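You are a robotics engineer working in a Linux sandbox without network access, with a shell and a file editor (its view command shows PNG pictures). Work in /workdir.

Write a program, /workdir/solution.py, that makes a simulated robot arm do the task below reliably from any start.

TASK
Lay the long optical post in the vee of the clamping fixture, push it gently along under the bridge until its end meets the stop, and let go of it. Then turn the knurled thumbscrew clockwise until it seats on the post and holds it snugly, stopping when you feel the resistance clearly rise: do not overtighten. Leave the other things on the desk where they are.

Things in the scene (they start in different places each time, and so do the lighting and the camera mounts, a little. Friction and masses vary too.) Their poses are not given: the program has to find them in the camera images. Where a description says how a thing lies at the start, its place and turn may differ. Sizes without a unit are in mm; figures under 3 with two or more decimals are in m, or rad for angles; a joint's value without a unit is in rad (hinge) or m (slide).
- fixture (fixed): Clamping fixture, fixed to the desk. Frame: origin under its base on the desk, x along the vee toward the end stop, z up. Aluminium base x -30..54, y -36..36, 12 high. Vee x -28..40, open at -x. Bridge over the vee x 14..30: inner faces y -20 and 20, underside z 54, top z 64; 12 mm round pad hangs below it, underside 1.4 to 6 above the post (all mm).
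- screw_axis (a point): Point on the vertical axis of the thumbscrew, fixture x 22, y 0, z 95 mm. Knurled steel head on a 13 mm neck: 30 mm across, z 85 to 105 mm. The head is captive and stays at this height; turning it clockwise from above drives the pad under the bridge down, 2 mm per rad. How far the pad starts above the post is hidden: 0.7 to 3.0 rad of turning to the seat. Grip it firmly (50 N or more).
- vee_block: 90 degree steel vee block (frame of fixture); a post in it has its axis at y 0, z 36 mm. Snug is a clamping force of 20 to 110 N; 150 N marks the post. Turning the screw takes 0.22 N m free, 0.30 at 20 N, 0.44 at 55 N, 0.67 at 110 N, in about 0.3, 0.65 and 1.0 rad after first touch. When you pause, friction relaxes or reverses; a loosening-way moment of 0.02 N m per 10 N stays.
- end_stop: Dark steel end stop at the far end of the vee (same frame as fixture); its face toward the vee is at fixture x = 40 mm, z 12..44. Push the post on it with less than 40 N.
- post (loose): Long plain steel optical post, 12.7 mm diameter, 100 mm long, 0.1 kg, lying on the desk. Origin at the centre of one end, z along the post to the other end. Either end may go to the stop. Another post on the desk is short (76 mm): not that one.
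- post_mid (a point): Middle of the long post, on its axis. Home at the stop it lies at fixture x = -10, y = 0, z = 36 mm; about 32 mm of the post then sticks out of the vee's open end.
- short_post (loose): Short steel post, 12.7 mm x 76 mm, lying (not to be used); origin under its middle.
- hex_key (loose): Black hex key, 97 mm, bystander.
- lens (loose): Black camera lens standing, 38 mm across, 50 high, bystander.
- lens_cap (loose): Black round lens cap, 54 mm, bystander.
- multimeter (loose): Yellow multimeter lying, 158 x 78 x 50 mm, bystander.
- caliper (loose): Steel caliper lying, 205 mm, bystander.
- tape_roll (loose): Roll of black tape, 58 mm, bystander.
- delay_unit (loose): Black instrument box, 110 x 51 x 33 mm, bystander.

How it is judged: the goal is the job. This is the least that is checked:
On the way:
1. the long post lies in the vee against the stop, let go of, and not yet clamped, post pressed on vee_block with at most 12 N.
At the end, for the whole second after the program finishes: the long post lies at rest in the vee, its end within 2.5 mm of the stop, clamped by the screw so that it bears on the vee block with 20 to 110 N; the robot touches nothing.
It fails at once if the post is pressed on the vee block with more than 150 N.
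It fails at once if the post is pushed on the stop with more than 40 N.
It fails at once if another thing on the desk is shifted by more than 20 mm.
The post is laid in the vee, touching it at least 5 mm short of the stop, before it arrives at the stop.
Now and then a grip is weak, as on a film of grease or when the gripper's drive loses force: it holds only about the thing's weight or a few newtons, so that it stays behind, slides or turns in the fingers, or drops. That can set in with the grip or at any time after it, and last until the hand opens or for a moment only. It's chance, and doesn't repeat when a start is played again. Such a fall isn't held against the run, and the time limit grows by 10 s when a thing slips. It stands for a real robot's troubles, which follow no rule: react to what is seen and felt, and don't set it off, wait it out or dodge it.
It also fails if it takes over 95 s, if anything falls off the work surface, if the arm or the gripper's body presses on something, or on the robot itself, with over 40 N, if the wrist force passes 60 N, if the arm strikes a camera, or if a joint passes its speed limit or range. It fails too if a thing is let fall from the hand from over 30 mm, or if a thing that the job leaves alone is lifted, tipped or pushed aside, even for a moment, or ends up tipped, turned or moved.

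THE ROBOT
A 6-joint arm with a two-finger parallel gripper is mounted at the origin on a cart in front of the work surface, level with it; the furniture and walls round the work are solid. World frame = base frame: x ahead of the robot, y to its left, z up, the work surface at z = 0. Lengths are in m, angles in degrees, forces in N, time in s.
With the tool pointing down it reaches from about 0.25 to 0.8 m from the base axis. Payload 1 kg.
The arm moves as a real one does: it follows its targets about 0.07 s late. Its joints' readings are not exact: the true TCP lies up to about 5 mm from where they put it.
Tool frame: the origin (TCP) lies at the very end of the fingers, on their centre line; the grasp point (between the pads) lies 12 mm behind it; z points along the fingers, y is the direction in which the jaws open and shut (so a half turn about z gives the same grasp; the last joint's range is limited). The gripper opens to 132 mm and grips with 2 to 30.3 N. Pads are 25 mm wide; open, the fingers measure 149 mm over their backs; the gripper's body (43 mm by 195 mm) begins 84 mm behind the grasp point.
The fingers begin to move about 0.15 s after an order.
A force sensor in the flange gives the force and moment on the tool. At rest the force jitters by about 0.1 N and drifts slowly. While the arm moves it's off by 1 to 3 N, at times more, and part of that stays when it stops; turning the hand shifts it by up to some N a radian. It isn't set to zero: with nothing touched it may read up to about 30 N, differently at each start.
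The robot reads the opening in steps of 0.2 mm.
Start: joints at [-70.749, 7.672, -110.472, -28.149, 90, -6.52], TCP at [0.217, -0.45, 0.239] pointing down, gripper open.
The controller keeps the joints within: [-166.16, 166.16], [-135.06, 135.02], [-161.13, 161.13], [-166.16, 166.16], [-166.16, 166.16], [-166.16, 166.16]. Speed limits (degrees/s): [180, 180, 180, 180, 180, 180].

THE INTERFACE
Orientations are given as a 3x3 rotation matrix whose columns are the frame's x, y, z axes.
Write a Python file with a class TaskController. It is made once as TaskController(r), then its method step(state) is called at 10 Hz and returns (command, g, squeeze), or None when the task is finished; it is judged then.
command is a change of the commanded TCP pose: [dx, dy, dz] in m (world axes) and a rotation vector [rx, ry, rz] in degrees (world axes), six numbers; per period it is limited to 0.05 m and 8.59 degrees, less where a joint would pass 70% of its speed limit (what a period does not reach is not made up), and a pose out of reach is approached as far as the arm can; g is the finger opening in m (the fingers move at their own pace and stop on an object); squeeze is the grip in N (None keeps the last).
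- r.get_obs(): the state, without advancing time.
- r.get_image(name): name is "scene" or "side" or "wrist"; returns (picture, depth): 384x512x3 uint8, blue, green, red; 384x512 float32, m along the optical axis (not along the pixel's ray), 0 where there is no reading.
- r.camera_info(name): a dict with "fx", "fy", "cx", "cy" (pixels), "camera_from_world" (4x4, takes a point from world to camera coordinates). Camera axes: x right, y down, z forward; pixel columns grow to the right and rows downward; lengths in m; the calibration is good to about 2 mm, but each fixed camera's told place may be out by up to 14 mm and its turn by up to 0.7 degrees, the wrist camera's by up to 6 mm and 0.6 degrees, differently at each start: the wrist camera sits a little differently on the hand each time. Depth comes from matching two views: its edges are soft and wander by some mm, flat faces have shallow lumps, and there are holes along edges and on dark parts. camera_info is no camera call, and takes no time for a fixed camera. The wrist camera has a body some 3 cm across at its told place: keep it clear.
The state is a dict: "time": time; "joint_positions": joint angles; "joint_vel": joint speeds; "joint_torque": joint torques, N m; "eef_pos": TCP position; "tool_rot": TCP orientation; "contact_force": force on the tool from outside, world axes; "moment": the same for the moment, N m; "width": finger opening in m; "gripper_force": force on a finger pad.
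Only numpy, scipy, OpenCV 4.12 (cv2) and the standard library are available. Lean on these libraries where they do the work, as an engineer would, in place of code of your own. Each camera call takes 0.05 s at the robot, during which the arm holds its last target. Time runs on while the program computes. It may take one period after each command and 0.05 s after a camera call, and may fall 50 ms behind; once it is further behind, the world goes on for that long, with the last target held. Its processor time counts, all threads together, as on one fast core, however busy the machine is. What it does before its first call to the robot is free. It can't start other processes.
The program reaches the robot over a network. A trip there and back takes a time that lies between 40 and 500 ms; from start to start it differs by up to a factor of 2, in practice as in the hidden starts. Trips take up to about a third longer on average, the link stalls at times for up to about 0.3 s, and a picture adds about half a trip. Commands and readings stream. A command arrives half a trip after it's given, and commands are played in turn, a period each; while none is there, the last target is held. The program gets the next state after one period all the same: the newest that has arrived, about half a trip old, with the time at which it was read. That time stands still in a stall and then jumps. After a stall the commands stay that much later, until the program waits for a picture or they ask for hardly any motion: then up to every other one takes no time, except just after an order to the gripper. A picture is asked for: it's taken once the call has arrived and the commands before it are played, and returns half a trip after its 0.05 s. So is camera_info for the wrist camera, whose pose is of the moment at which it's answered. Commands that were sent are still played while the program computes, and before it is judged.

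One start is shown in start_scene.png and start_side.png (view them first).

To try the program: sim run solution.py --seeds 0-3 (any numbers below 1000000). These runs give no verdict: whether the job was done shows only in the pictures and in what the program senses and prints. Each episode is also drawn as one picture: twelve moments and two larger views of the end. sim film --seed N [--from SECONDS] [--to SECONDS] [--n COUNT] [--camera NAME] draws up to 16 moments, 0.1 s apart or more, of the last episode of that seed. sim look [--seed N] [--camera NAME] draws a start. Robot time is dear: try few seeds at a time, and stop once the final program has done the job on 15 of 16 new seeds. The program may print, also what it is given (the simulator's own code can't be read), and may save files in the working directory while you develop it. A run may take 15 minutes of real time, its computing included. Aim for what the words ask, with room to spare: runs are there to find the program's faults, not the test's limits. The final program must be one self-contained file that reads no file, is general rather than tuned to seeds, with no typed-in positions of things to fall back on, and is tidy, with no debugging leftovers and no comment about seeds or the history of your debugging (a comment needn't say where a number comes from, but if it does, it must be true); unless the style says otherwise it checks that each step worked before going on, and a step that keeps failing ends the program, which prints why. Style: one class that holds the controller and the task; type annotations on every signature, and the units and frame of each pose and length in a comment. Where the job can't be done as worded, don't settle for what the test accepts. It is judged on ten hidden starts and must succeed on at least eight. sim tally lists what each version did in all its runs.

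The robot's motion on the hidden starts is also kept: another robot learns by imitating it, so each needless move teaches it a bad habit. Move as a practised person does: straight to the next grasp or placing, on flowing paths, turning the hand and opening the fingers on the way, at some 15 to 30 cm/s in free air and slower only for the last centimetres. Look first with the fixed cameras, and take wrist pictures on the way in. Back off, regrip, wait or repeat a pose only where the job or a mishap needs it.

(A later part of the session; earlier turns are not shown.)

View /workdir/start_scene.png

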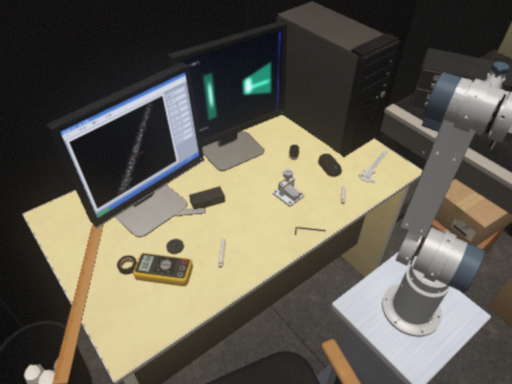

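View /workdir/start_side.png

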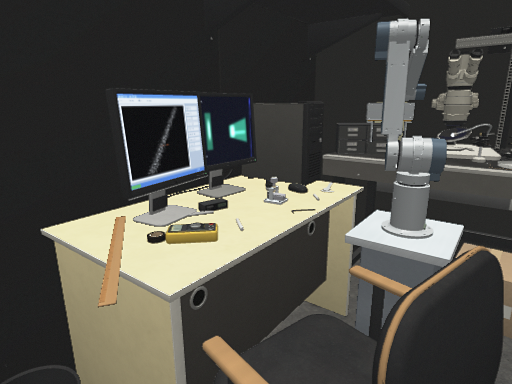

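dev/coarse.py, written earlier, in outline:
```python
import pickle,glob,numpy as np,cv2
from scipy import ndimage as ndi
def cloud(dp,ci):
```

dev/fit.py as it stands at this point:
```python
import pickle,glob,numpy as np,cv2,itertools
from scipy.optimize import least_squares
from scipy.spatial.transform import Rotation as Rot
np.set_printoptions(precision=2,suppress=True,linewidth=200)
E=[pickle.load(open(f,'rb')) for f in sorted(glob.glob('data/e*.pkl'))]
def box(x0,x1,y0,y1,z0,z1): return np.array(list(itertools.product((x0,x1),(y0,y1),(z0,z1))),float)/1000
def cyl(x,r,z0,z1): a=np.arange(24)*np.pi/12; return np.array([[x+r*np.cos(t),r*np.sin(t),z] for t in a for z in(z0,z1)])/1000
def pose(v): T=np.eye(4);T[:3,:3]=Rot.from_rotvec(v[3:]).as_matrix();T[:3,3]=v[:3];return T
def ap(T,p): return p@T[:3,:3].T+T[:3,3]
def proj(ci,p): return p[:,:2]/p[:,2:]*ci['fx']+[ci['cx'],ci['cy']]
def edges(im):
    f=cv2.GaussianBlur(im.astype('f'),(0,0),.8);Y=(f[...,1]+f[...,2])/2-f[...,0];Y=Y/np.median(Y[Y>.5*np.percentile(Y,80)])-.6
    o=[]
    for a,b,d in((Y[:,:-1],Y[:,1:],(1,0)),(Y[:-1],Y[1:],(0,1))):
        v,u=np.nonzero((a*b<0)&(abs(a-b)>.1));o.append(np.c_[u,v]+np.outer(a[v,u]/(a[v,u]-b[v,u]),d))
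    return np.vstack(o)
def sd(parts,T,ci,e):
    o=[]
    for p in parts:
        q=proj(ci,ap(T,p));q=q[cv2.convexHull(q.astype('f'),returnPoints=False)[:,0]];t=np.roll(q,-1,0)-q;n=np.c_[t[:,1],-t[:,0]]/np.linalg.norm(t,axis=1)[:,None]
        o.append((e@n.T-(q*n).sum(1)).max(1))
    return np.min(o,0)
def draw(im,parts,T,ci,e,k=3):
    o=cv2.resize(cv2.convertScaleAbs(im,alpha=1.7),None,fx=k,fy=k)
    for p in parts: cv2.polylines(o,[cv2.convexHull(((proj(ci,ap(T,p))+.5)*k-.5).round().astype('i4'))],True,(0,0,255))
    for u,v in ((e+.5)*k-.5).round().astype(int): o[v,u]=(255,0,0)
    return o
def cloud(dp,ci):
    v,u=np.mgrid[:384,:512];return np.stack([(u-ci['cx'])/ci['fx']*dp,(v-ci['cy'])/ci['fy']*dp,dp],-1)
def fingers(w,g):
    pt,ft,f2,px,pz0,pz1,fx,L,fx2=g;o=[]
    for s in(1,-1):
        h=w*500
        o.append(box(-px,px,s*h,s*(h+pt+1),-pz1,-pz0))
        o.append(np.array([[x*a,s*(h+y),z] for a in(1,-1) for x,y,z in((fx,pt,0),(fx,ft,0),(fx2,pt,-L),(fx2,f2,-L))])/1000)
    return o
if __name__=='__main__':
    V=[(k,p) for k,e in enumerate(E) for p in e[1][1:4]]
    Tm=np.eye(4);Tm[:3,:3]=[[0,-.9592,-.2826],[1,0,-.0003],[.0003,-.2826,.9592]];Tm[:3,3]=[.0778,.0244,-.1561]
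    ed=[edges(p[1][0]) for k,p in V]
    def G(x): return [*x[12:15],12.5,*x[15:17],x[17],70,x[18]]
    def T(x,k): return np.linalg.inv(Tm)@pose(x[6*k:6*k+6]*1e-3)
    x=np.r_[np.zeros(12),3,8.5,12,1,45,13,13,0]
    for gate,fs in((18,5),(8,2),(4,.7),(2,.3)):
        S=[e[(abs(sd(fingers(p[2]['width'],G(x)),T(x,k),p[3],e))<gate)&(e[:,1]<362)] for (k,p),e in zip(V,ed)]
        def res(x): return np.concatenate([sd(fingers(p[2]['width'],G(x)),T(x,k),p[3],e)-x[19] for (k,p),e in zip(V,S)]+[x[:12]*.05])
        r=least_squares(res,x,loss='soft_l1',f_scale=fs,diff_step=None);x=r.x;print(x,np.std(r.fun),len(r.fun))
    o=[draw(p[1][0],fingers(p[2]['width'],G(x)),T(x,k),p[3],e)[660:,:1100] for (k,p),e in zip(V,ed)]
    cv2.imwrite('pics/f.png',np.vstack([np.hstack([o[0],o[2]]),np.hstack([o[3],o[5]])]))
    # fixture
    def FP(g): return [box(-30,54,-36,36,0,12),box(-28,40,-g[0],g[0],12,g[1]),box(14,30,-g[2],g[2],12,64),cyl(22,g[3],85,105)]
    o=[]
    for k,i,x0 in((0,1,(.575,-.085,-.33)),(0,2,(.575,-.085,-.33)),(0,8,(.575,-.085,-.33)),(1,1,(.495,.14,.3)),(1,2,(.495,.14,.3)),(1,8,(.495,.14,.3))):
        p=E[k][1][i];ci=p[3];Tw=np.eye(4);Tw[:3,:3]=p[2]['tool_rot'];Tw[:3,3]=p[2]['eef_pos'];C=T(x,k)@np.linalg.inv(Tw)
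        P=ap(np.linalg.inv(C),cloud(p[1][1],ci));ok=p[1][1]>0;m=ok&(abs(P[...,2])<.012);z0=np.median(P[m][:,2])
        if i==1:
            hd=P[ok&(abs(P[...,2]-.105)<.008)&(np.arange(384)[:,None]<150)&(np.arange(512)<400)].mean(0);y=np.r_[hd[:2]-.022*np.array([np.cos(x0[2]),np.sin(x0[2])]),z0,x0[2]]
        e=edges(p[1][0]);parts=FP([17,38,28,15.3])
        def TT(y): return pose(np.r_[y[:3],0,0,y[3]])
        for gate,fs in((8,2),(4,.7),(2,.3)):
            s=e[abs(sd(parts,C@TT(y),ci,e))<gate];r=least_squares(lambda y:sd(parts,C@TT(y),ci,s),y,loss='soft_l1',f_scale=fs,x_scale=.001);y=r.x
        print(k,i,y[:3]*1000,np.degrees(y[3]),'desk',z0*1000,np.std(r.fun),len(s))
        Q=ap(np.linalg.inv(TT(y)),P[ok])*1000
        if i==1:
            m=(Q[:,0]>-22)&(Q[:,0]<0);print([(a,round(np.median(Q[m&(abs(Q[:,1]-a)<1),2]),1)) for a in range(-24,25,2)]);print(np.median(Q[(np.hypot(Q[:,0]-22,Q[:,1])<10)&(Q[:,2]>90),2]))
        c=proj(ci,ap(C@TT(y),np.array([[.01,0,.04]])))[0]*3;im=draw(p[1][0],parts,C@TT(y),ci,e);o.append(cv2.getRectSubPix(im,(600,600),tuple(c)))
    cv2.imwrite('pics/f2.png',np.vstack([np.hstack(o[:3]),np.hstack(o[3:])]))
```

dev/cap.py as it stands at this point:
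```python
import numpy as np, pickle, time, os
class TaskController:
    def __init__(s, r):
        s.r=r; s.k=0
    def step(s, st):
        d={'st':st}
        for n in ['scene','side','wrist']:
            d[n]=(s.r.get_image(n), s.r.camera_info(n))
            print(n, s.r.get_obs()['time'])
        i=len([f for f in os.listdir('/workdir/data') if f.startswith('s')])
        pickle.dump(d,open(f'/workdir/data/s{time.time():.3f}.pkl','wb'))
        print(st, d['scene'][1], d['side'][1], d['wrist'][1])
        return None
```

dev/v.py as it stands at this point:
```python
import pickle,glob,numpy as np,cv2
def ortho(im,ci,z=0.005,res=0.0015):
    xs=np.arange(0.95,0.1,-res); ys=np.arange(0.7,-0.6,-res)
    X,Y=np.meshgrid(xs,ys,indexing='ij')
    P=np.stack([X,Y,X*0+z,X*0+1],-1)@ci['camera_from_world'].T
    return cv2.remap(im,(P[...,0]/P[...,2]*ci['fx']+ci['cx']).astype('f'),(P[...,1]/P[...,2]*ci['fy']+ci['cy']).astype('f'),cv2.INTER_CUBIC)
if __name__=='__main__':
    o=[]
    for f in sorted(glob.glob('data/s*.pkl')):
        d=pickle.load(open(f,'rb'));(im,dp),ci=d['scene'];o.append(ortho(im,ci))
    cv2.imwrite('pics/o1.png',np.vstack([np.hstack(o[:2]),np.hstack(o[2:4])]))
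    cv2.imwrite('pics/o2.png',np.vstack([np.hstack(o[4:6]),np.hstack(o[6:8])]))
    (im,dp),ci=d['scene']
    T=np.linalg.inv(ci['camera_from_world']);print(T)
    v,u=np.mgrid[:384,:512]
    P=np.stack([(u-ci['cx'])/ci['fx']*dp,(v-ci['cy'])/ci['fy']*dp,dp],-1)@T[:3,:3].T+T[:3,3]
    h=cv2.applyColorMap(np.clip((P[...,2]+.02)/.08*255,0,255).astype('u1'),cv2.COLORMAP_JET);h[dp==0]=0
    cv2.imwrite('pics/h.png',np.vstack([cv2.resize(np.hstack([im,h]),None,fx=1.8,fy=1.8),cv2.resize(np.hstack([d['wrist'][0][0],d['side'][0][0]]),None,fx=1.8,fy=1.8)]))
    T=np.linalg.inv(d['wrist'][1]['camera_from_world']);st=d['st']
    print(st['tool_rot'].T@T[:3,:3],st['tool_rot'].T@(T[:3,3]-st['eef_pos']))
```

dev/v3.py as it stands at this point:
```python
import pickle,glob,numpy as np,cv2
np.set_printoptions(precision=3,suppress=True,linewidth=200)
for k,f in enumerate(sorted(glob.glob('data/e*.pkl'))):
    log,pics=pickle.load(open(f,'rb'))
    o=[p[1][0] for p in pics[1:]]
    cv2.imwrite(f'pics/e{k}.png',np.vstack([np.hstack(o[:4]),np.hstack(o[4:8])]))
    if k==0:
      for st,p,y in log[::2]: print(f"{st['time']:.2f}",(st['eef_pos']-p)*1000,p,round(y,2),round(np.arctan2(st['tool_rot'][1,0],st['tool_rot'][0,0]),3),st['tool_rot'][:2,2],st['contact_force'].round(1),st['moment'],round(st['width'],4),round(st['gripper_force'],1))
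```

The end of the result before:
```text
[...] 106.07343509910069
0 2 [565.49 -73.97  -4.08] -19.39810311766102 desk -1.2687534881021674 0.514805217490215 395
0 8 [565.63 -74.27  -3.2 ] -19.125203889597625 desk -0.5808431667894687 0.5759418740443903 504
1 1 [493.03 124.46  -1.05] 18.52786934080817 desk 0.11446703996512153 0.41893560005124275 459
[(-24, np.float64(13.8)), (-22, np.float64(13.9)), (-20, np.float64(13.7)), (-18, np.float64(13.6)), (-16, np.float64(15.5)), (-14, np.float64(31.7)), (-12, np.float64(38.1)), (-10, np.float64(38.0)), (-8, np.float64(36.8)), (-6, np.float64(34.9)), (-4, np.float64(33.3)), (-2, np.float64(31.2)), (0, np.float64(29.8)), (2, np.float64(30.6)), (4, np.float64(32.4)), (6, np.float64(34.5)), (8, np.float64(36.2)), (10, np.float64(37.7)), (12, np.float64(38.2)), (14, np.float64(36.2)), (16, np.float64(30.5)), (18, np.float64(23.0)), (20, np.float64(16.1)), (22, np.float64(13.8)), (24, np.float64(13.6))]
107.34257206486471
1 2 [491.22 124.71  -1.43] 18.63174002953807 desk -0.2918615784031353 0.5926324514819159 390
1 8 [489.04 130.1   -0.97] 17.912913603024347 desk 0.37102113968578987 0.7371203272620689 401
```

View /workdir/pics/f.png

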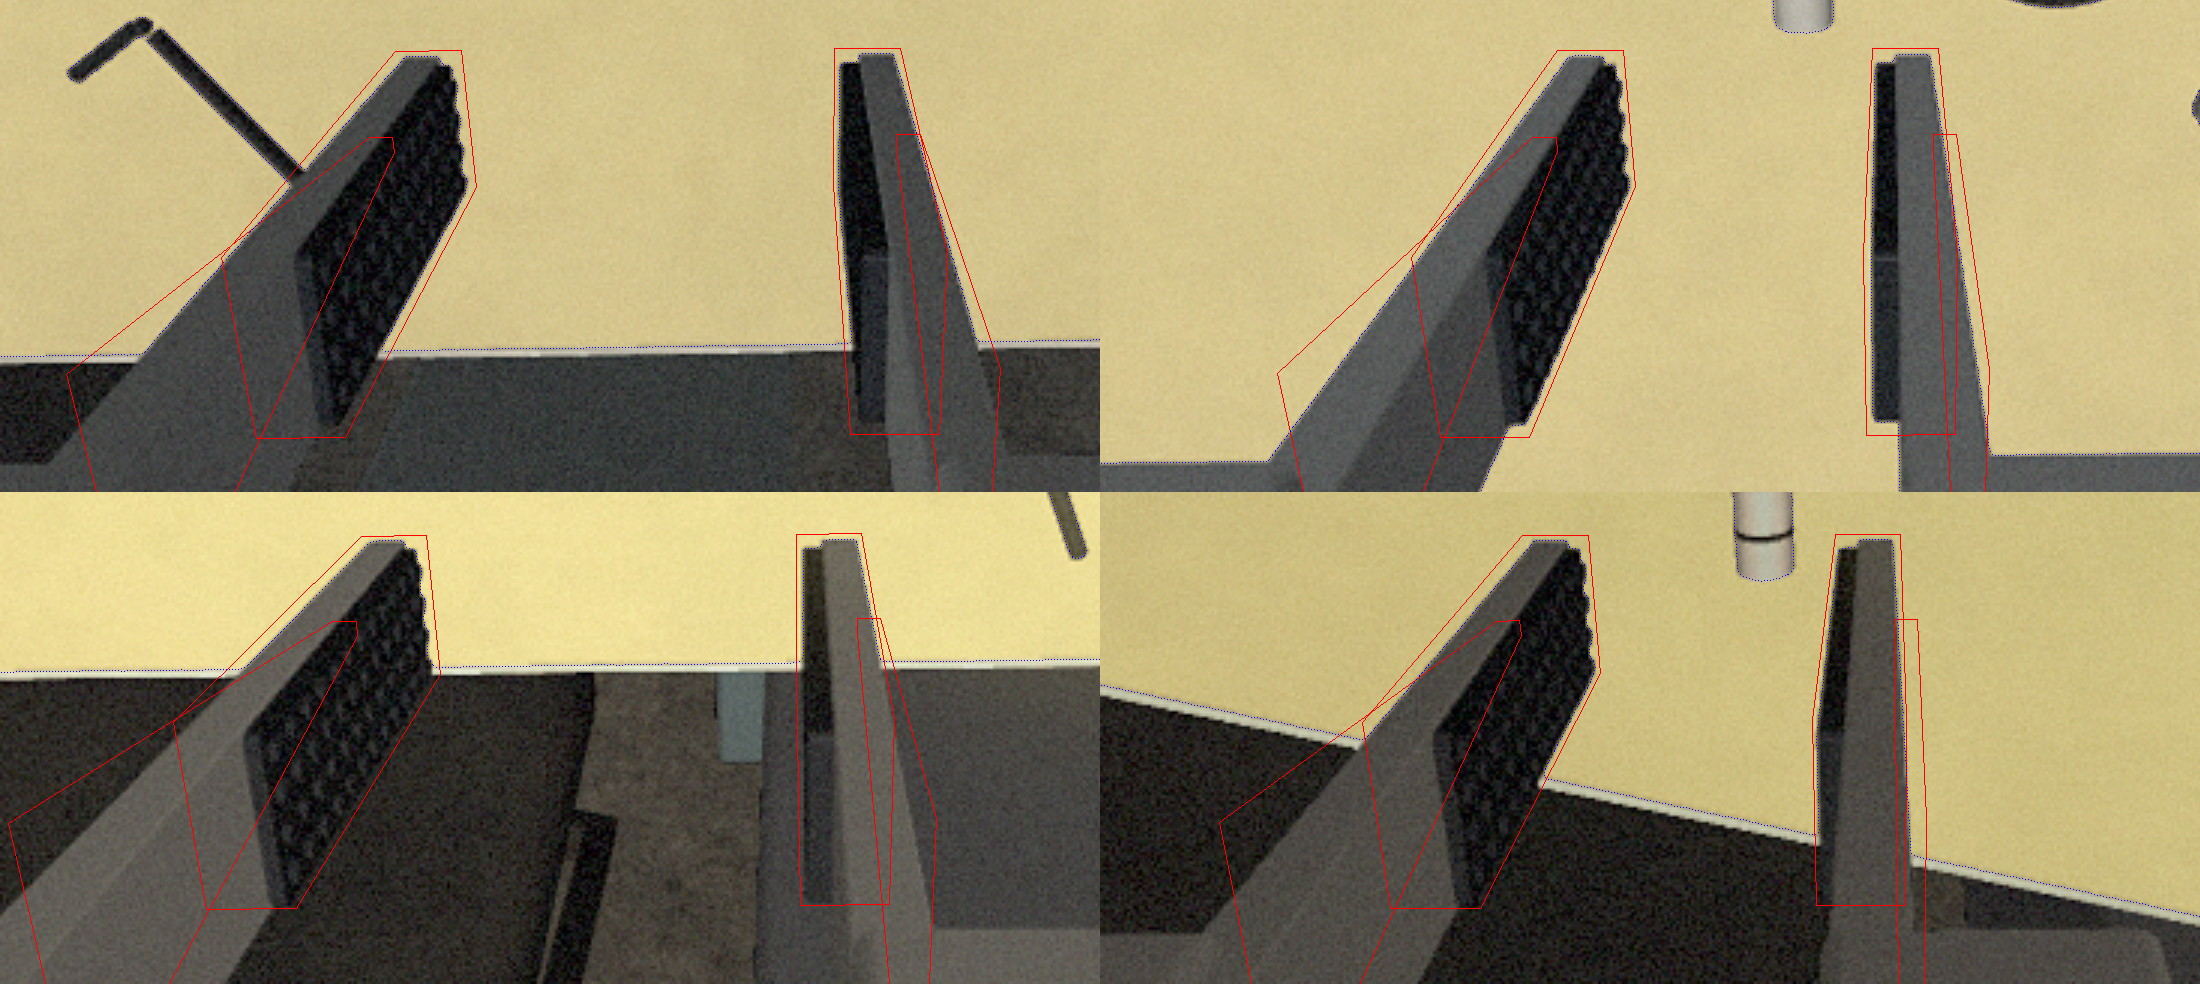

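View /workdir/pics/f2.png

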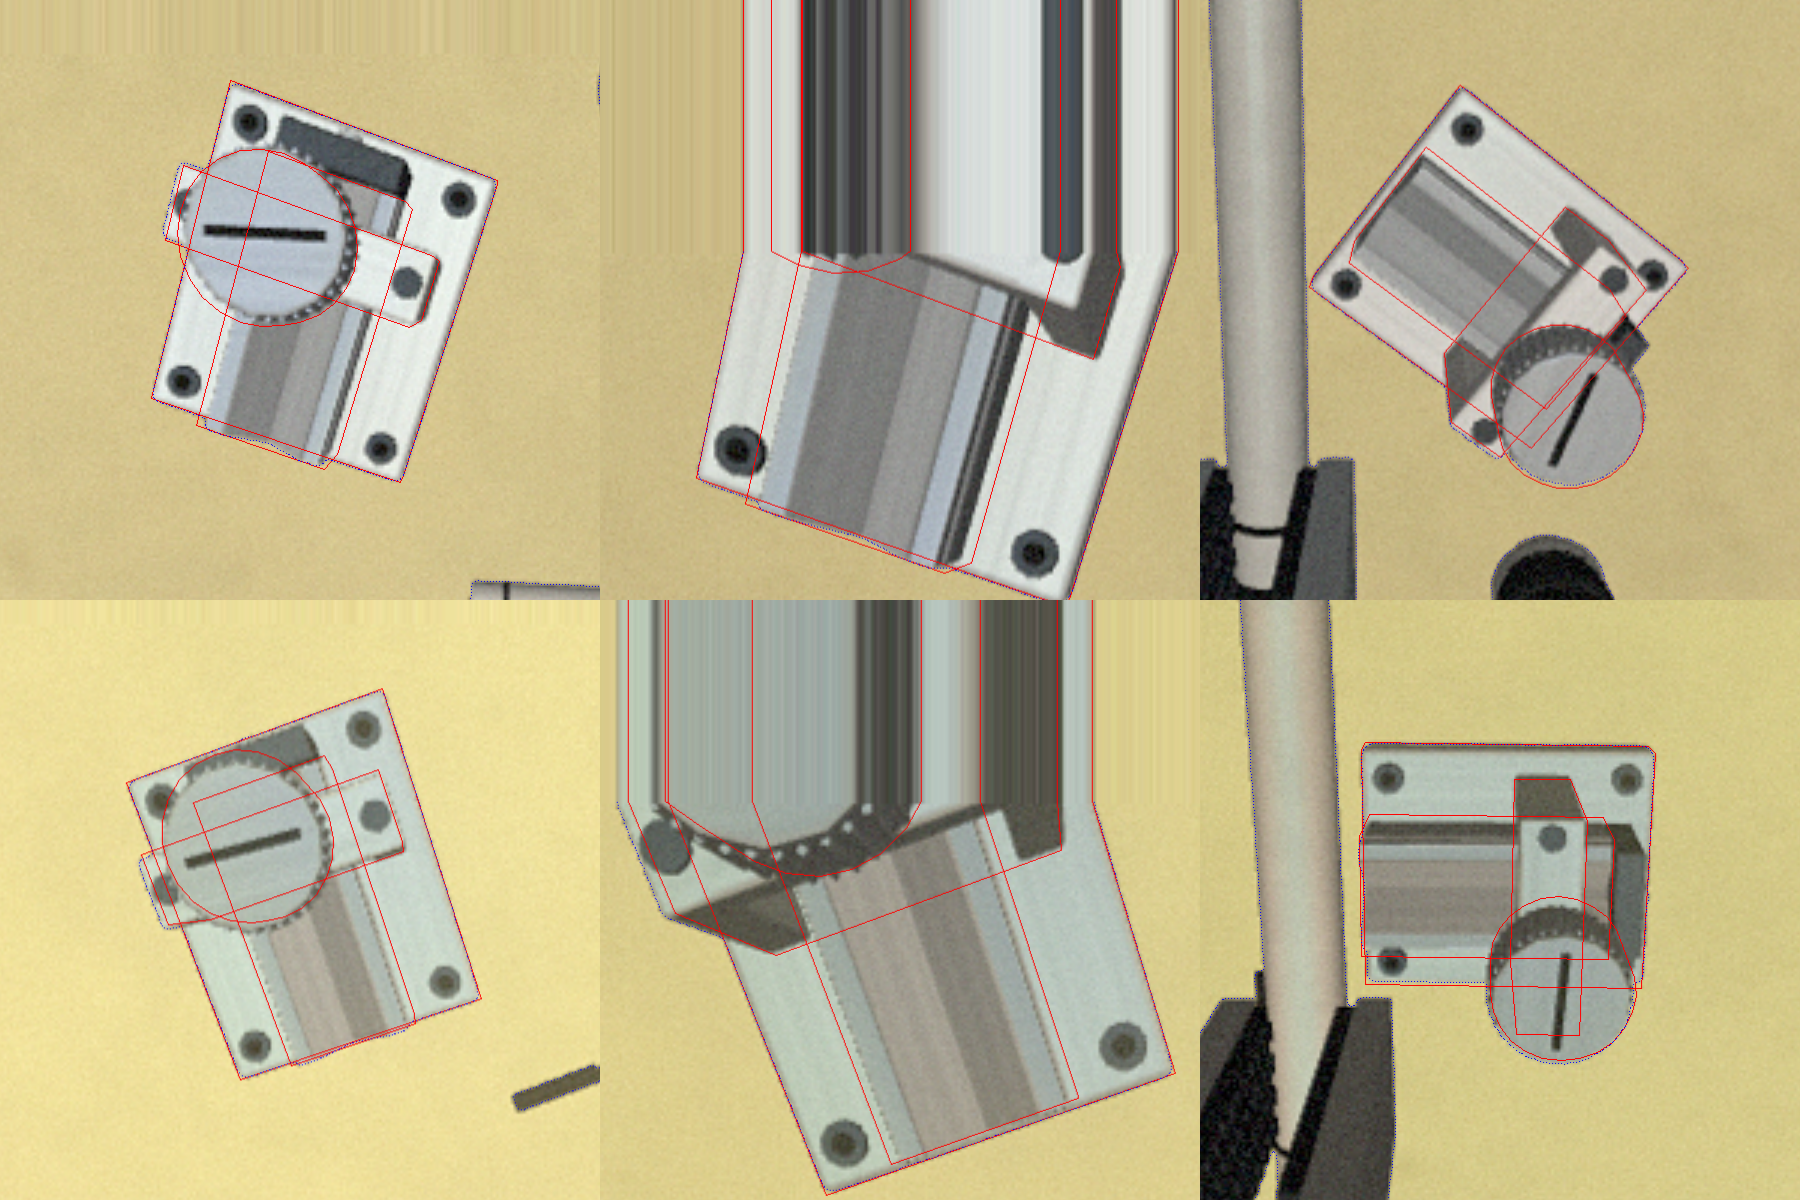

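```bash
cd /workdir; python3 - <<'E'
s=open('dev/fit.py').read()
a=s.index("    for gate,fs in((18,5)");b=s.index("    o=[draw(p[1][0],fingers")
s=s[:a]+'''    x[19]=.25
    for gate,fs,free in((18,5,[0,1,6,7]),(6,2,[0,1,2,6,7,8]),(4,1,[0,1,2,6,7,8,5,11,12,13,14,15,16,17,18]),(2,.3,[0,1,2,6,7,8,5,11,12,13,14,15,16,17,18]),(1.5,.3,list(range(19)))):
        S=[e[(abs(sd(fingers(p[2]['width'],G(x)),T(x,k),p[3],e))<gate)&(e[:,1]<362)] for (k,p),e in zip(V,ed)]
        def res(z):
            y=x.copy();y[free]=z
            return np.concatenate([sd(fingers(p[2]['width'],G(y)),T(y,k),p[3],e)-y[19] for (k,p),e in zip(V,S)]+[y[:12]*.1,[y[17]-13,y[18]-13]])
        r=least_squares(res,x[free],loss='soft_l1',f_scale=fs,jac='3-point',x_scale=1.);x[free]=r.x;print(x,np.std(r.fun),len(r.fun))
'''+s[b:]
s=s.replace("x=np.r_[np.zeros(12),3,8.5,12,1,45,13,13,0]","x=np.r_[np.ones(12)*.5,3,8.5,12,1,45,13,13,0]").replace("q=q[cv2.convexHull(q.astype('f'),returnPoints=False)[:,0]]","q=q[cv2.convexHull(q.astype('f'),returnPoints=False)[:,0]]")
s=s.replace("FP([17,38,28,15.3])","FP([15,37,28,15])").replace("sd(parts,C@TT(y),ci,s),y","sd(parts,C@TT(y),ci,s)-.25,y").replace("        if i==1:\n            m=(Q","        if 0:\n            m=(Q")
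open('dev/fit.py','w').write(s)
E
python3 dev/fit.py
```

View /workdir/pics/f.png

```text
[-5.51  0.64  0.5   0.5   0.5   0.5  -4.74 -4.64  0.5   0.5   0.5   0.5   3.    8.5  12.    1.   45.   13.   13.    0.25] 6.903328340993896 3594
[-6.22  1.   -1.19  0.5   0.5   0.5  -5.3  -5.02 -0.17  0.5   0.5   0.5   3.    8.5  12.    1.   45.   13.   13.    0.25] 1.980213099274993 3184
[-1.36  1.74 -4.72  0.5   0.5  -0.8  -0.78 -4.26 -3.03  0.5   0.5   3.46  0.9   7.75 10.57  1.44 50.21 10.63  8.84  0.25] 1.0138144989480693 2996
[-1.12  1.76 -4.32  0.5   0.5  -0.87 -0.52 -4.27 -2.68  0.5   0.5   2.82  0.89  7.84 10.48  1.78 50.82 10.27  8.63  0.25] 0.4864818947547149 3046
[-1.13  1.55 -3.43  5.98  3.14 -0.38 -0.47 -4.24 -2.16 -0.79  2.43  1.39  1.    7.99 10.25  2.16 51.49  9.94  9.17  0.25] 0.4123409404435643 3002
0 1 [561.97 -71.89  -0.75] -18.929582413703574 desk 1.2933790961460745 0.4520124639644218 510
0 2 [562.08 -72.54  -1.67] -18.985889676811325 desk 0.8843139230761687 0.3866851450406371 399
0 8 [566.03 -76.42  -0.99] -18.960806435284233 desk 1.6148438541671029 0.44011106839365094 513
1 1 [485.69 127.27  -2.12] 18.60213159387117 desk 1.2593012629668887 0.3614027600095025 482
1 2 [486.2  126.78  -1.33] 18.7284967239112 desk 0.8392197183668959 0.5943123215115379 440
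1 8 [489.66 121.82  -2.4 ] 18.43888793228946 desk 1.8567684113524052 0.34796068406024344 401
```

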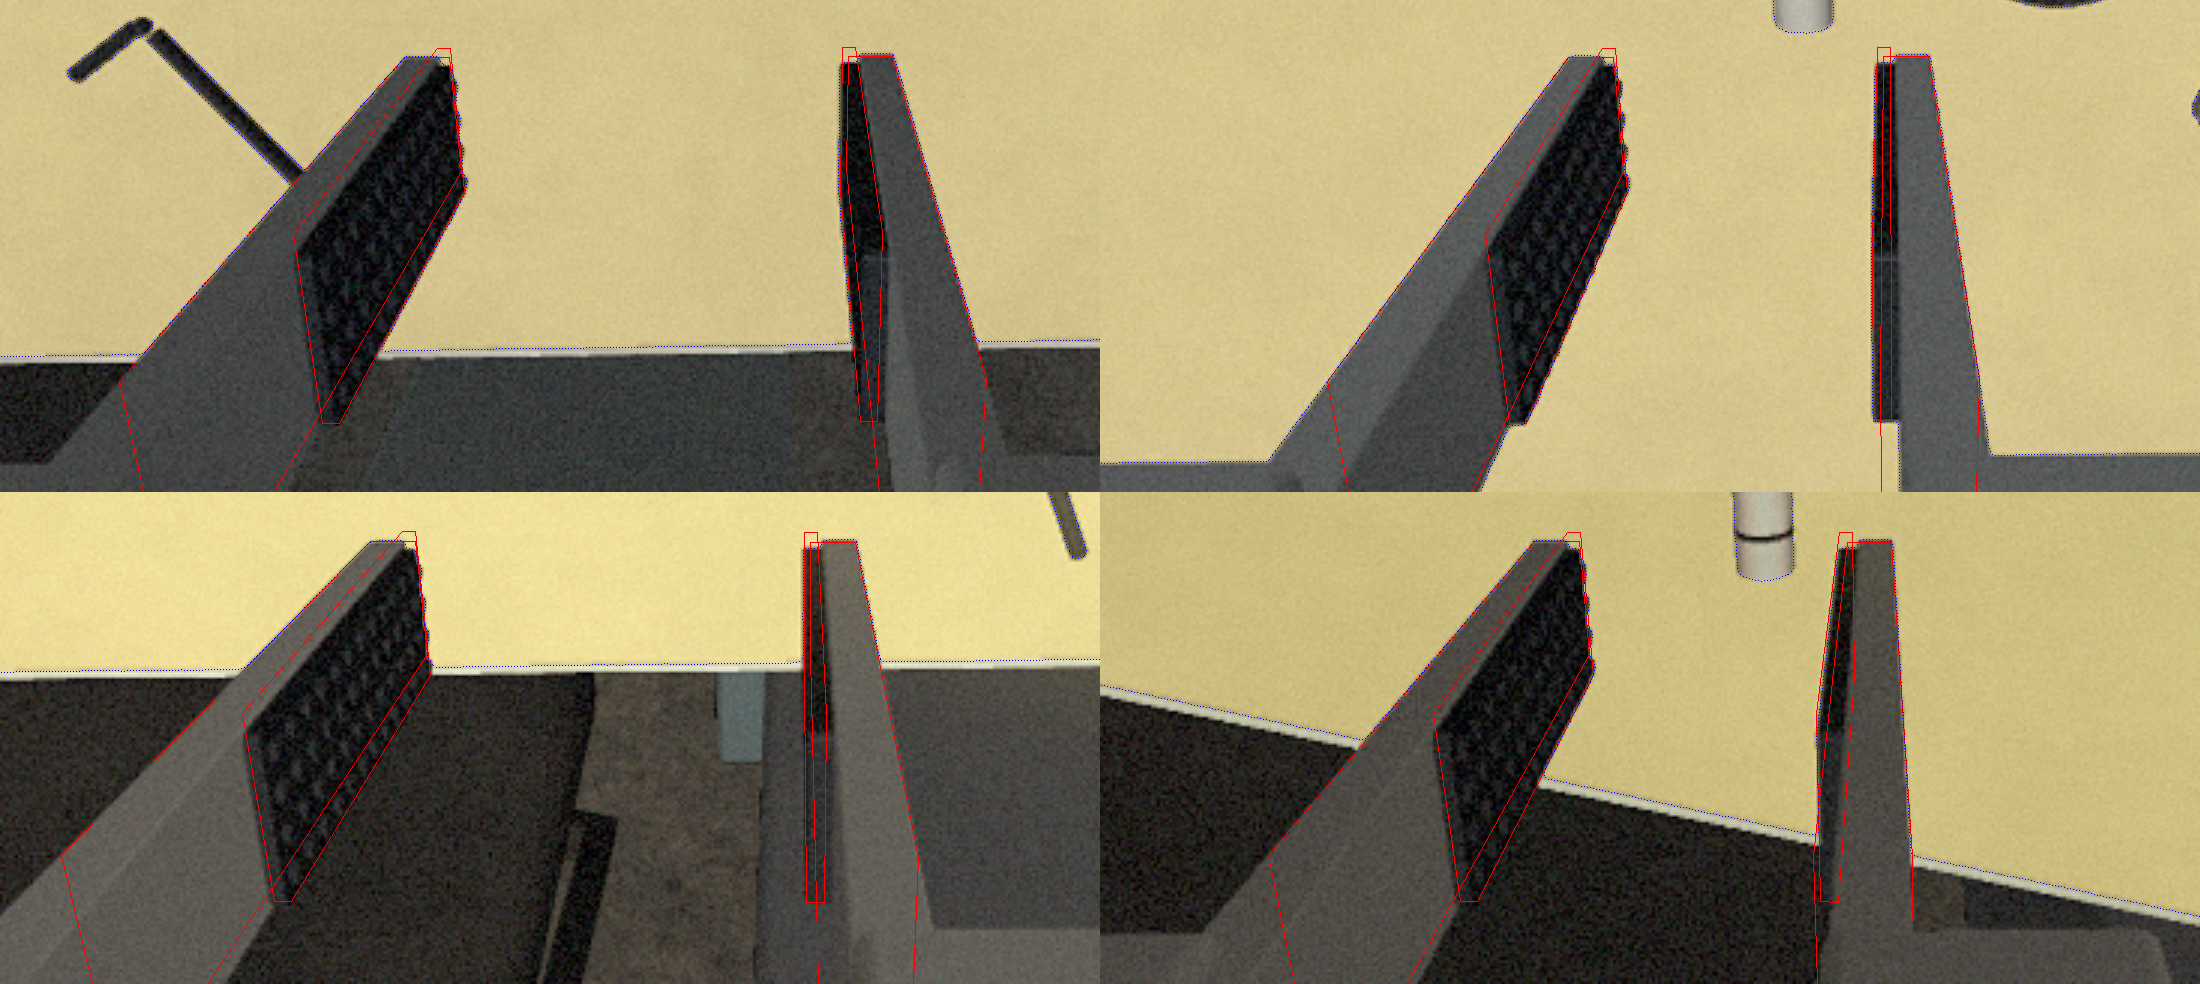

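```bash
cd /workdir; cat > dev/fit2.py <<'E'
from fit import *
Tm=np.eye(4);Tm[:3,:3]=[[0,-.9592,-.2826],[1,0,-.0003],[.0003,-.2826,.9592]];Tm[:3,3]=[.0778,.0244,-.1561]
def fingers(w,g):
    p0,pt,ft,f2,px,pz0,pz1,fx,fx2=g;o=[];h=w*500
    for s in(1,-1):
        o.append(box(-px,px,s*(h+p0),s*(h+pt+1),-pz1,-pz0))
        o.append(np.array([[x*a,s*(h+y),z] for a in(1,-1) for x,y,z in((fx,pt,0),(fx,ft,0),(fx2,pt,-80),(fx2,f2,-80))])/1000)
    return o
V=[(k,p) for k,e in enumerate(E) for p in e[1][1:5]];ed=[edges(p[1][0]) for k,p in V]
W=[(k,e[1][i]) for k,e in enumerate(E) for i in(1,2,8)];ew=[edges(p[1][0]) for k,p in W]
FP=[box(-30,54,-36,36,0,12),box(-28,40,-15,15,12,37),box(14,30,-28,28,12,64),cyl(22,15,85,105)]
def T(x,k): return np.linalg.inv(Tm)@pose(x[6*k:6*k+6]*1e-3)
def TF(x,k,p):
    Tw=np.eye(4);Tw[:3,:3]=p[2]['tool_rot'];Tw[:3,3]=p[2]['eef_pos'];y=x[22+6*k:28+6*k]*1e-3
    return T(x,k)@np.linalg.inv(Tw)@pose(np.r_[y[:3],0,0,y[3]])@pose(np.r_[0,0,0,y[4:],0])
x=np.r_[-4.5,1.5,-3.5,.1,.1,.1,-4,-4.2,-2.2,.1,.1,.1, .1,2.8,8,10.5,9,2,50,9,9,.25, 565,-73,-1,-331,.1,.1,489,126,-2,325,.1,.1]
for gate,fs,free in((8,2,[0,1,2,6,7,8,22,23,28,29]),(4,1,[0,1,2,6,7,8,*range(12,21),22,23,24,25,28,29,30,31]),(2,.3,list(range(34))),(1.3,.3,list(range(34)))):
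    S=[e[(abs(sd(fingers(p[2]['width'],x[12:21]),T(x,k),p[3],e))<gate)&(e[:,1]<352)][::2] for (k,p),e in zip(V,ed)]
    SW=[e[abs(sd(FP,TF(x,k,p),p[3],e))<gate][::2] for (k,p),e in zip(W,ew)]
    def res(z):
        y=x.copy();y[free]=z
        return np.concatenate([sd(fingers(p[2]['width'],y[12:21]),T(y,k),p[3],e)-y[21] for (k,p),e in zip(V,S)]+[sd(FP,TF(y,k,p),p[3],e)-y[21] for (k,p),e in zip(W,SW)]+[y[:12]*.05,y[[26,27,32,33]]*.1])
    r=least_squares(res,x[free],loss='soft_l1',f_scale=fs,max_nfev=25);x[free]=r.x;print(x[:12],x[12:22],x[22:],np.std(r.fun),len(r.fun))
for k,p in W:
    P=ap(np.linalg.inv(TF(x,k,p)),cloud(p[1][1],p[3]))[p[1][1]>0]*1000;r=np.hypot(P[:,0],P[:,1]);print('desk',np.median(P[(r>70)&(r<110),2]),'head',np.median(np.r_[P[(np.hypot(P[:,0]-22,P[:,1])<10)&(P[:,2]>90),2],0]))
for k,p in V:
    P=ap(np.linalg.inv(T(x,k)),cloud(p[1][1],p[3]))[p[1][1]>0]*1000
    m=(P[:,2]>-60)&(P[:,2]<-30)&(abs(P[:,1]-p[2]['width']*500-6)<2)&(P[:,0]>5);print('finger face x',np.median(P[m,0]))
o=[draw(p[1][0],fingers(p[2]['width'],x[12:21]),T(x,k),p[3],e)[660:,:1100] for (k,p),e in zip(V,ed)]
cv2.imwrite('pics/f.png',np.vstack([np.hstack([o[0],o[2]]),np.hstack([o[4],o[6]])]))
E
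PYTHONPATH=dev python3 dev/fit2.py
```

View /workdir/pics/f.png

```text
Traceback (most recent call last):
  File "/workdir/dev/fit2.py", line 1, in <module>
    from fit import *
  File "/workdir/dev/fit.py", line 1, in <module>
    import pickle,glob,numpy as np,cv2,itertools
ModuleNotFoundError: No module named 'cv2'
```

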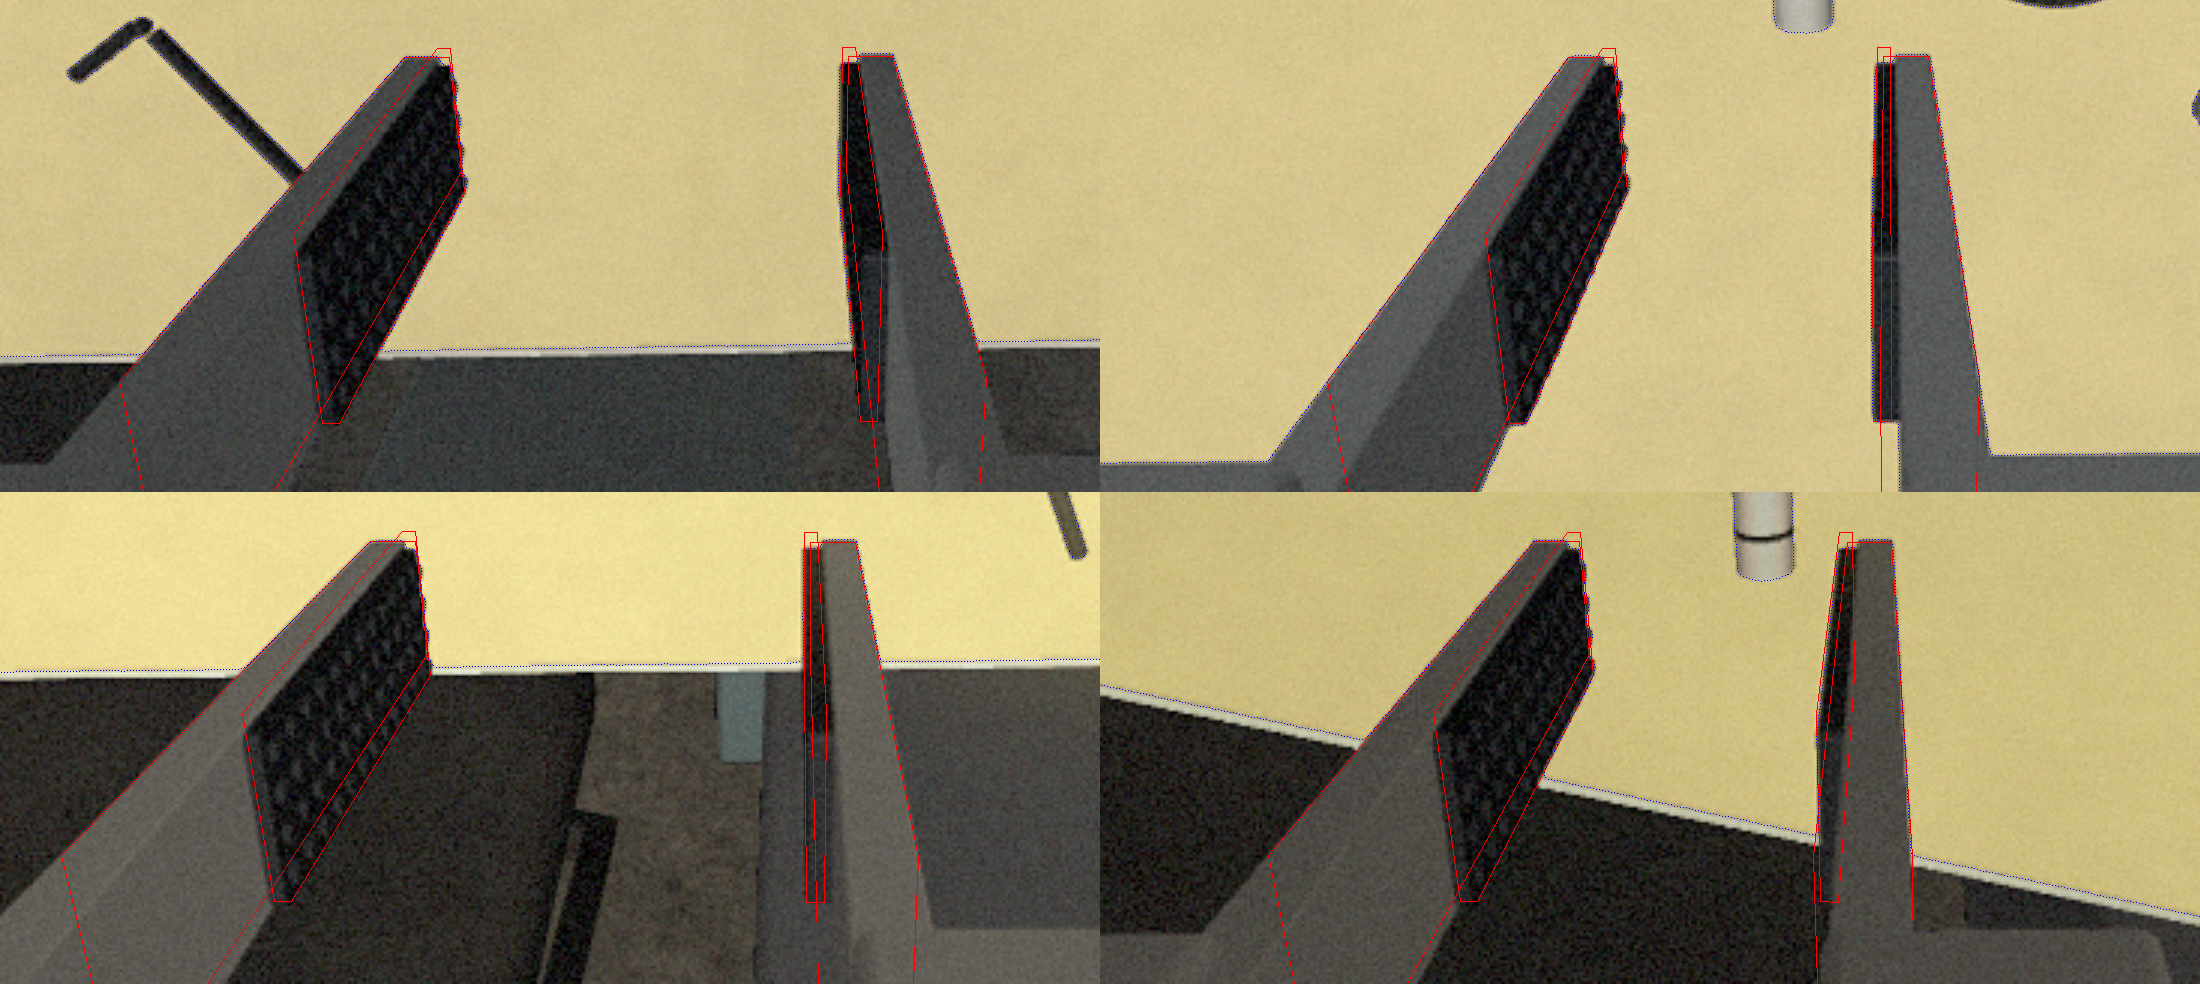

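```bash
cd /workdir; python3 dev/fit2.py
```

```text
[-1.62  1.91 -5.65  0.1   0.1   0.1  -0.91 -4.34 -3.81  0.1   0.1   0.1 ] [ 0.1   2.8   8.   10.5   9.    2.   50.    9.    9.    0.25] [ 563.05  -72.75   -1.   -331.      0.1     0.1   487.01  126.36   -2.    325.      0.1     0.1 ] 1.8549151465388487 3370
[-3.63  1.44 -3.26  0.1   0.1   0.1  -2.98 -4.75 -1.24  0.1   0.1   0.1 ] [ 0.29  2.24  8.58 11.13 11.1   0.99 49.52 11.4  10.14  0.25] [ 564.61  -72.79    1.45 -321.29    0.1     0.1   488.84  126.14    0.48  330.74    0.1     0.1 ] 0.6623709494892648 3222
[-4.03  1.19  0.03  9.07 -2.33  6.11 -3.13 -4.73  0.84  3.7  -2.78 -2.03] [ 0.3   3.16  8.67 10.43 11.1   2.88 54.48 11.35 11.43  0.2 ] [ 565.33  -72.45    2.79 -320.77    0.68   -0.62  489.31  125.46    2.89  321.59  -16.45   -7.19] 0.3668432587666452 3411
[-4.05  1.16  0.14  9.12 -2.88  3.46 -3.21 -4.75  0.93  3.58 -3.51 -2.74] [ 0.35  3.22  8.65 10.44 11.04  2.94 54.47 11.36 11.38  0.29] [ 565.49  -72.58    2.38 -323.41   -0.1    -0.19  489.44  125.52    1.99  320.64  -20.95   -6.32] 0.33846188366293106 3430
desk 3.237827419301481 head 108.23665694143074
desk 2.748143806704628 head 0.0
desk 3.3000629841402063 head 108.124072044227
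desk 3.462922755122 head 107.91821285502768
desk 4.176849934594163 head 107.18103971369467
desk 3.8359860287397463 head 108.03115812443123
finger face x 12.89977346007494
finger face x 12.994863163729539
finger face x 12.900257628845349
finger face x 12.961777043730748
finger face x 12.643054887142227
finger face x 12.712783658500232
finger face x 12.510060577120951
finger face x 12.509753384639847
```

```bash
cd /workdir; cat > dev/cap.py <<'E'
import pickle, time
class TaskController:
    def __init__(s, r): s.r=r
    def step(s, st):
        d={'st':st}
        for n in ['scene','side']: d[n]=(s.r.get_image(n), s.r.camera_info(n))
        pickle.dump(d,open(f'/workdir/data/s{time.time():.3f}.pkl','wb'))
E
sim run dev/cap.py --seeds 8-27 | tail -1; cat > dev/v5.py <<'E'
from coarse import *
import v
np.set_printoptions(precision=3,suppress=True,linewidth=200);o=[]
for f in sorted(glob.glob('data/s*.pkl')):
    d=pickle.load(open(f,'rb'));(im,dp),ci=d['scene']
    pl,posts,heads,c0=coarse(im,dp,ci)
    def col(p):
        q=ci['camera_from_world']@np.r_[p,1];return cv2.getRectSubPix(im,(1,1),(q[0]/q[2]*ci['fx']+ci['cx'],q[1]/q[2]*ci['fy']+ci['cy']))[0,0]
    ps=[p for p in posts if .088<p[2]<.11 and p[3][0]>.0065]
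    print(round(c0,2),[(p[0],col(np.r_[p[0],p[0]@pl[:2]+pl[2]+.006]),col(np.r_[p[0]+.02*np.array([-p[1][1],p[1][0]]),0])) for p in ps],[h[0] for h in heads if h[1]<.15 and h[4]>.4])
    o.append(cv2.resize(v.ortho(im,ci)[80:450,100:700],None,fx=.66,fy=.66))
cv2.imwrite('pics/o1.png',np.vstack([np.hstack(o[8+5*i:13+5*i]) for i in range(4)]))
for f in sorted(glob.glob('data/e*.pkl')):
    im=cv2.blur(pickle.load(open(f,'rb'))[1][6][1][0],(5,5));print(im[150,208],im[150,150],im[10,10],im[150,10])
E
python3 dev/v5.py | sed 's/array//g;s/, dtype=uint8//g'
```

View /workdir/pics/o1.png

```text
20 run
0.7 [(([0.42 , 0.286]), ([191, 206, 217]), ([160, 224, 241]))] [([0.472, 0.053, 0.102])]
0.67 [(([0.448, 0.354]), ([188, 218, 228]), ([160, 234, 247]))] [([0.514, 0.13 , 0.09 ])]
0.71 [(([0.561, 0.339]), ([189, 207, 220]), ([168, 230, 245]))] [([ 0.581, -0.096,  0.05 ])]
0.73 [(([0.402, 0.181]), ([203, 216, 221]), ([164, 220, 235]))] [([0.672, 0.066, 0.08 ])]
0.77 [(([0.553, 0.291]), ([216, 223, 228]), ([180, 231, 242]))] [([ 0.539, -0.031,  0.092])]
0.8 [(([0.496, 0.346]), ([223, 224, 224]), ([186, 231, 240]))] [([0.548, 0.147, 0.096])]
0.74 [(([0.531, 0.244]), ([186, 197, 205]), ([163, 218, 230]))] [([0.486, 0.131, 0.109])]
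0.78 [(([0.496, 0.192]), ([218, 220, 224]), ([179, 228, 239]))] [([0.68 , 0.027, 0.096])]
0.78 [(([ 0.536, -0.044]), ([209, 213, 220]), ([182, 229, 241]))] [([0.534, 0.138, 0.098])]
0.69 [] [([ 0.551, -0.056,  0.092])]
0.67 [(([0.541, 0.322]), ([150, 164, 177]), ([139, 199, 223]))] [([0.645, 0.034, 0.095])]
0.76 [(([0.527, 0.32 ]), ([204, 220, 222]), ([174, 228, 237]))] [([0.654, 0.055, 0.102])]
0.74 [(([0.55 , 0.325]), ([185, 191, 197]), ([156, 207, 222]))] [([ 0.641, -0.035,  0.096])]
0.76 [(([0.473, 0.339]), ([209, 215, 221]), ([177, 228, 241]))] [([0.65 , 0.01 , 0.097])]
0.71 [(([0.55 , 0.269]), ([200, 220, 230]), ([167, 232, 246]))] [([0.612, 0.085, 0.086])]
0.77 [(([ 0.476, -0.095]), ([211, 216, 220]), ([177, 226, 237]))] [([0.555, 0.04 , 0.079])]
0.77 [(([0.469, 0.359]), ([206, 209, 217]), ([177, 224, 235]))] [([0.5  , 0.095, 0.078])]
0.7 [(([0.555, 0.325]), ([195, 221, 234]), ([168, 235, 249]))] [([ 0.584, -0.007,  0.081])]
0.72 [(([ 0.516, -0.066]), ([207, 226, 231]), ([170, 239, 247]))] [([0.665, 0.086, 0.09 ])]
0.7 [(([0.537, 0.267]), ([183, 199, 206]), ([155, 218, 229]))] [([ 0.615, -0.018,  0.083])]
0.7 [(([0.6  , 0.319]), ([170, 189, 202]), ([156, 222, 239]))] [([ 0.616, -0.077,  0.101])]
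0.75 [(([0.559, 0.206]), ([208, 213, 219]), ([171, 224, 236]))] [([ 0.466, -0.086,  0.088])]
0.76 [(([ 0.505, -0.08 ]), ([189, 202, 209]), ([164, 213, 224]))] [([0.626, 0.098, 0.08 ])]
0.64 [(([0.552, 0.322]), ([145, 172, 187]), ([134, 203, 225]))] [([ 0.61 , -0.019,  0.093])]
0.75 [(([0.436, 0.269]), ([208, 210, 214]), ([169, 220, 232]))] [([0.692, 0.058, 0.088])]
0.74 [(([0.41 , 0.309]), ([187, 200, 204]), ([163, 219, 230]))] [([ 0.626, -0.158,  0.084])]
0.75 [(([0.489, 0.304]), ([205, 210, 215]), ([170, 222, 235]))] [([ 0.649, -0.047,  0.084])]
0.74 [(([0.463, 0.293]), ([207, 220, 224]), ([172, 233, 243]))] [([0.569, 0.17 , 0.085])]
[100 107 109] [ 83 116 125] [ 82 114 124] [ 84 116 125]
[ 85  98 105] [ 76 114 122] [ 75 111 120] [ 75 112 121]
```

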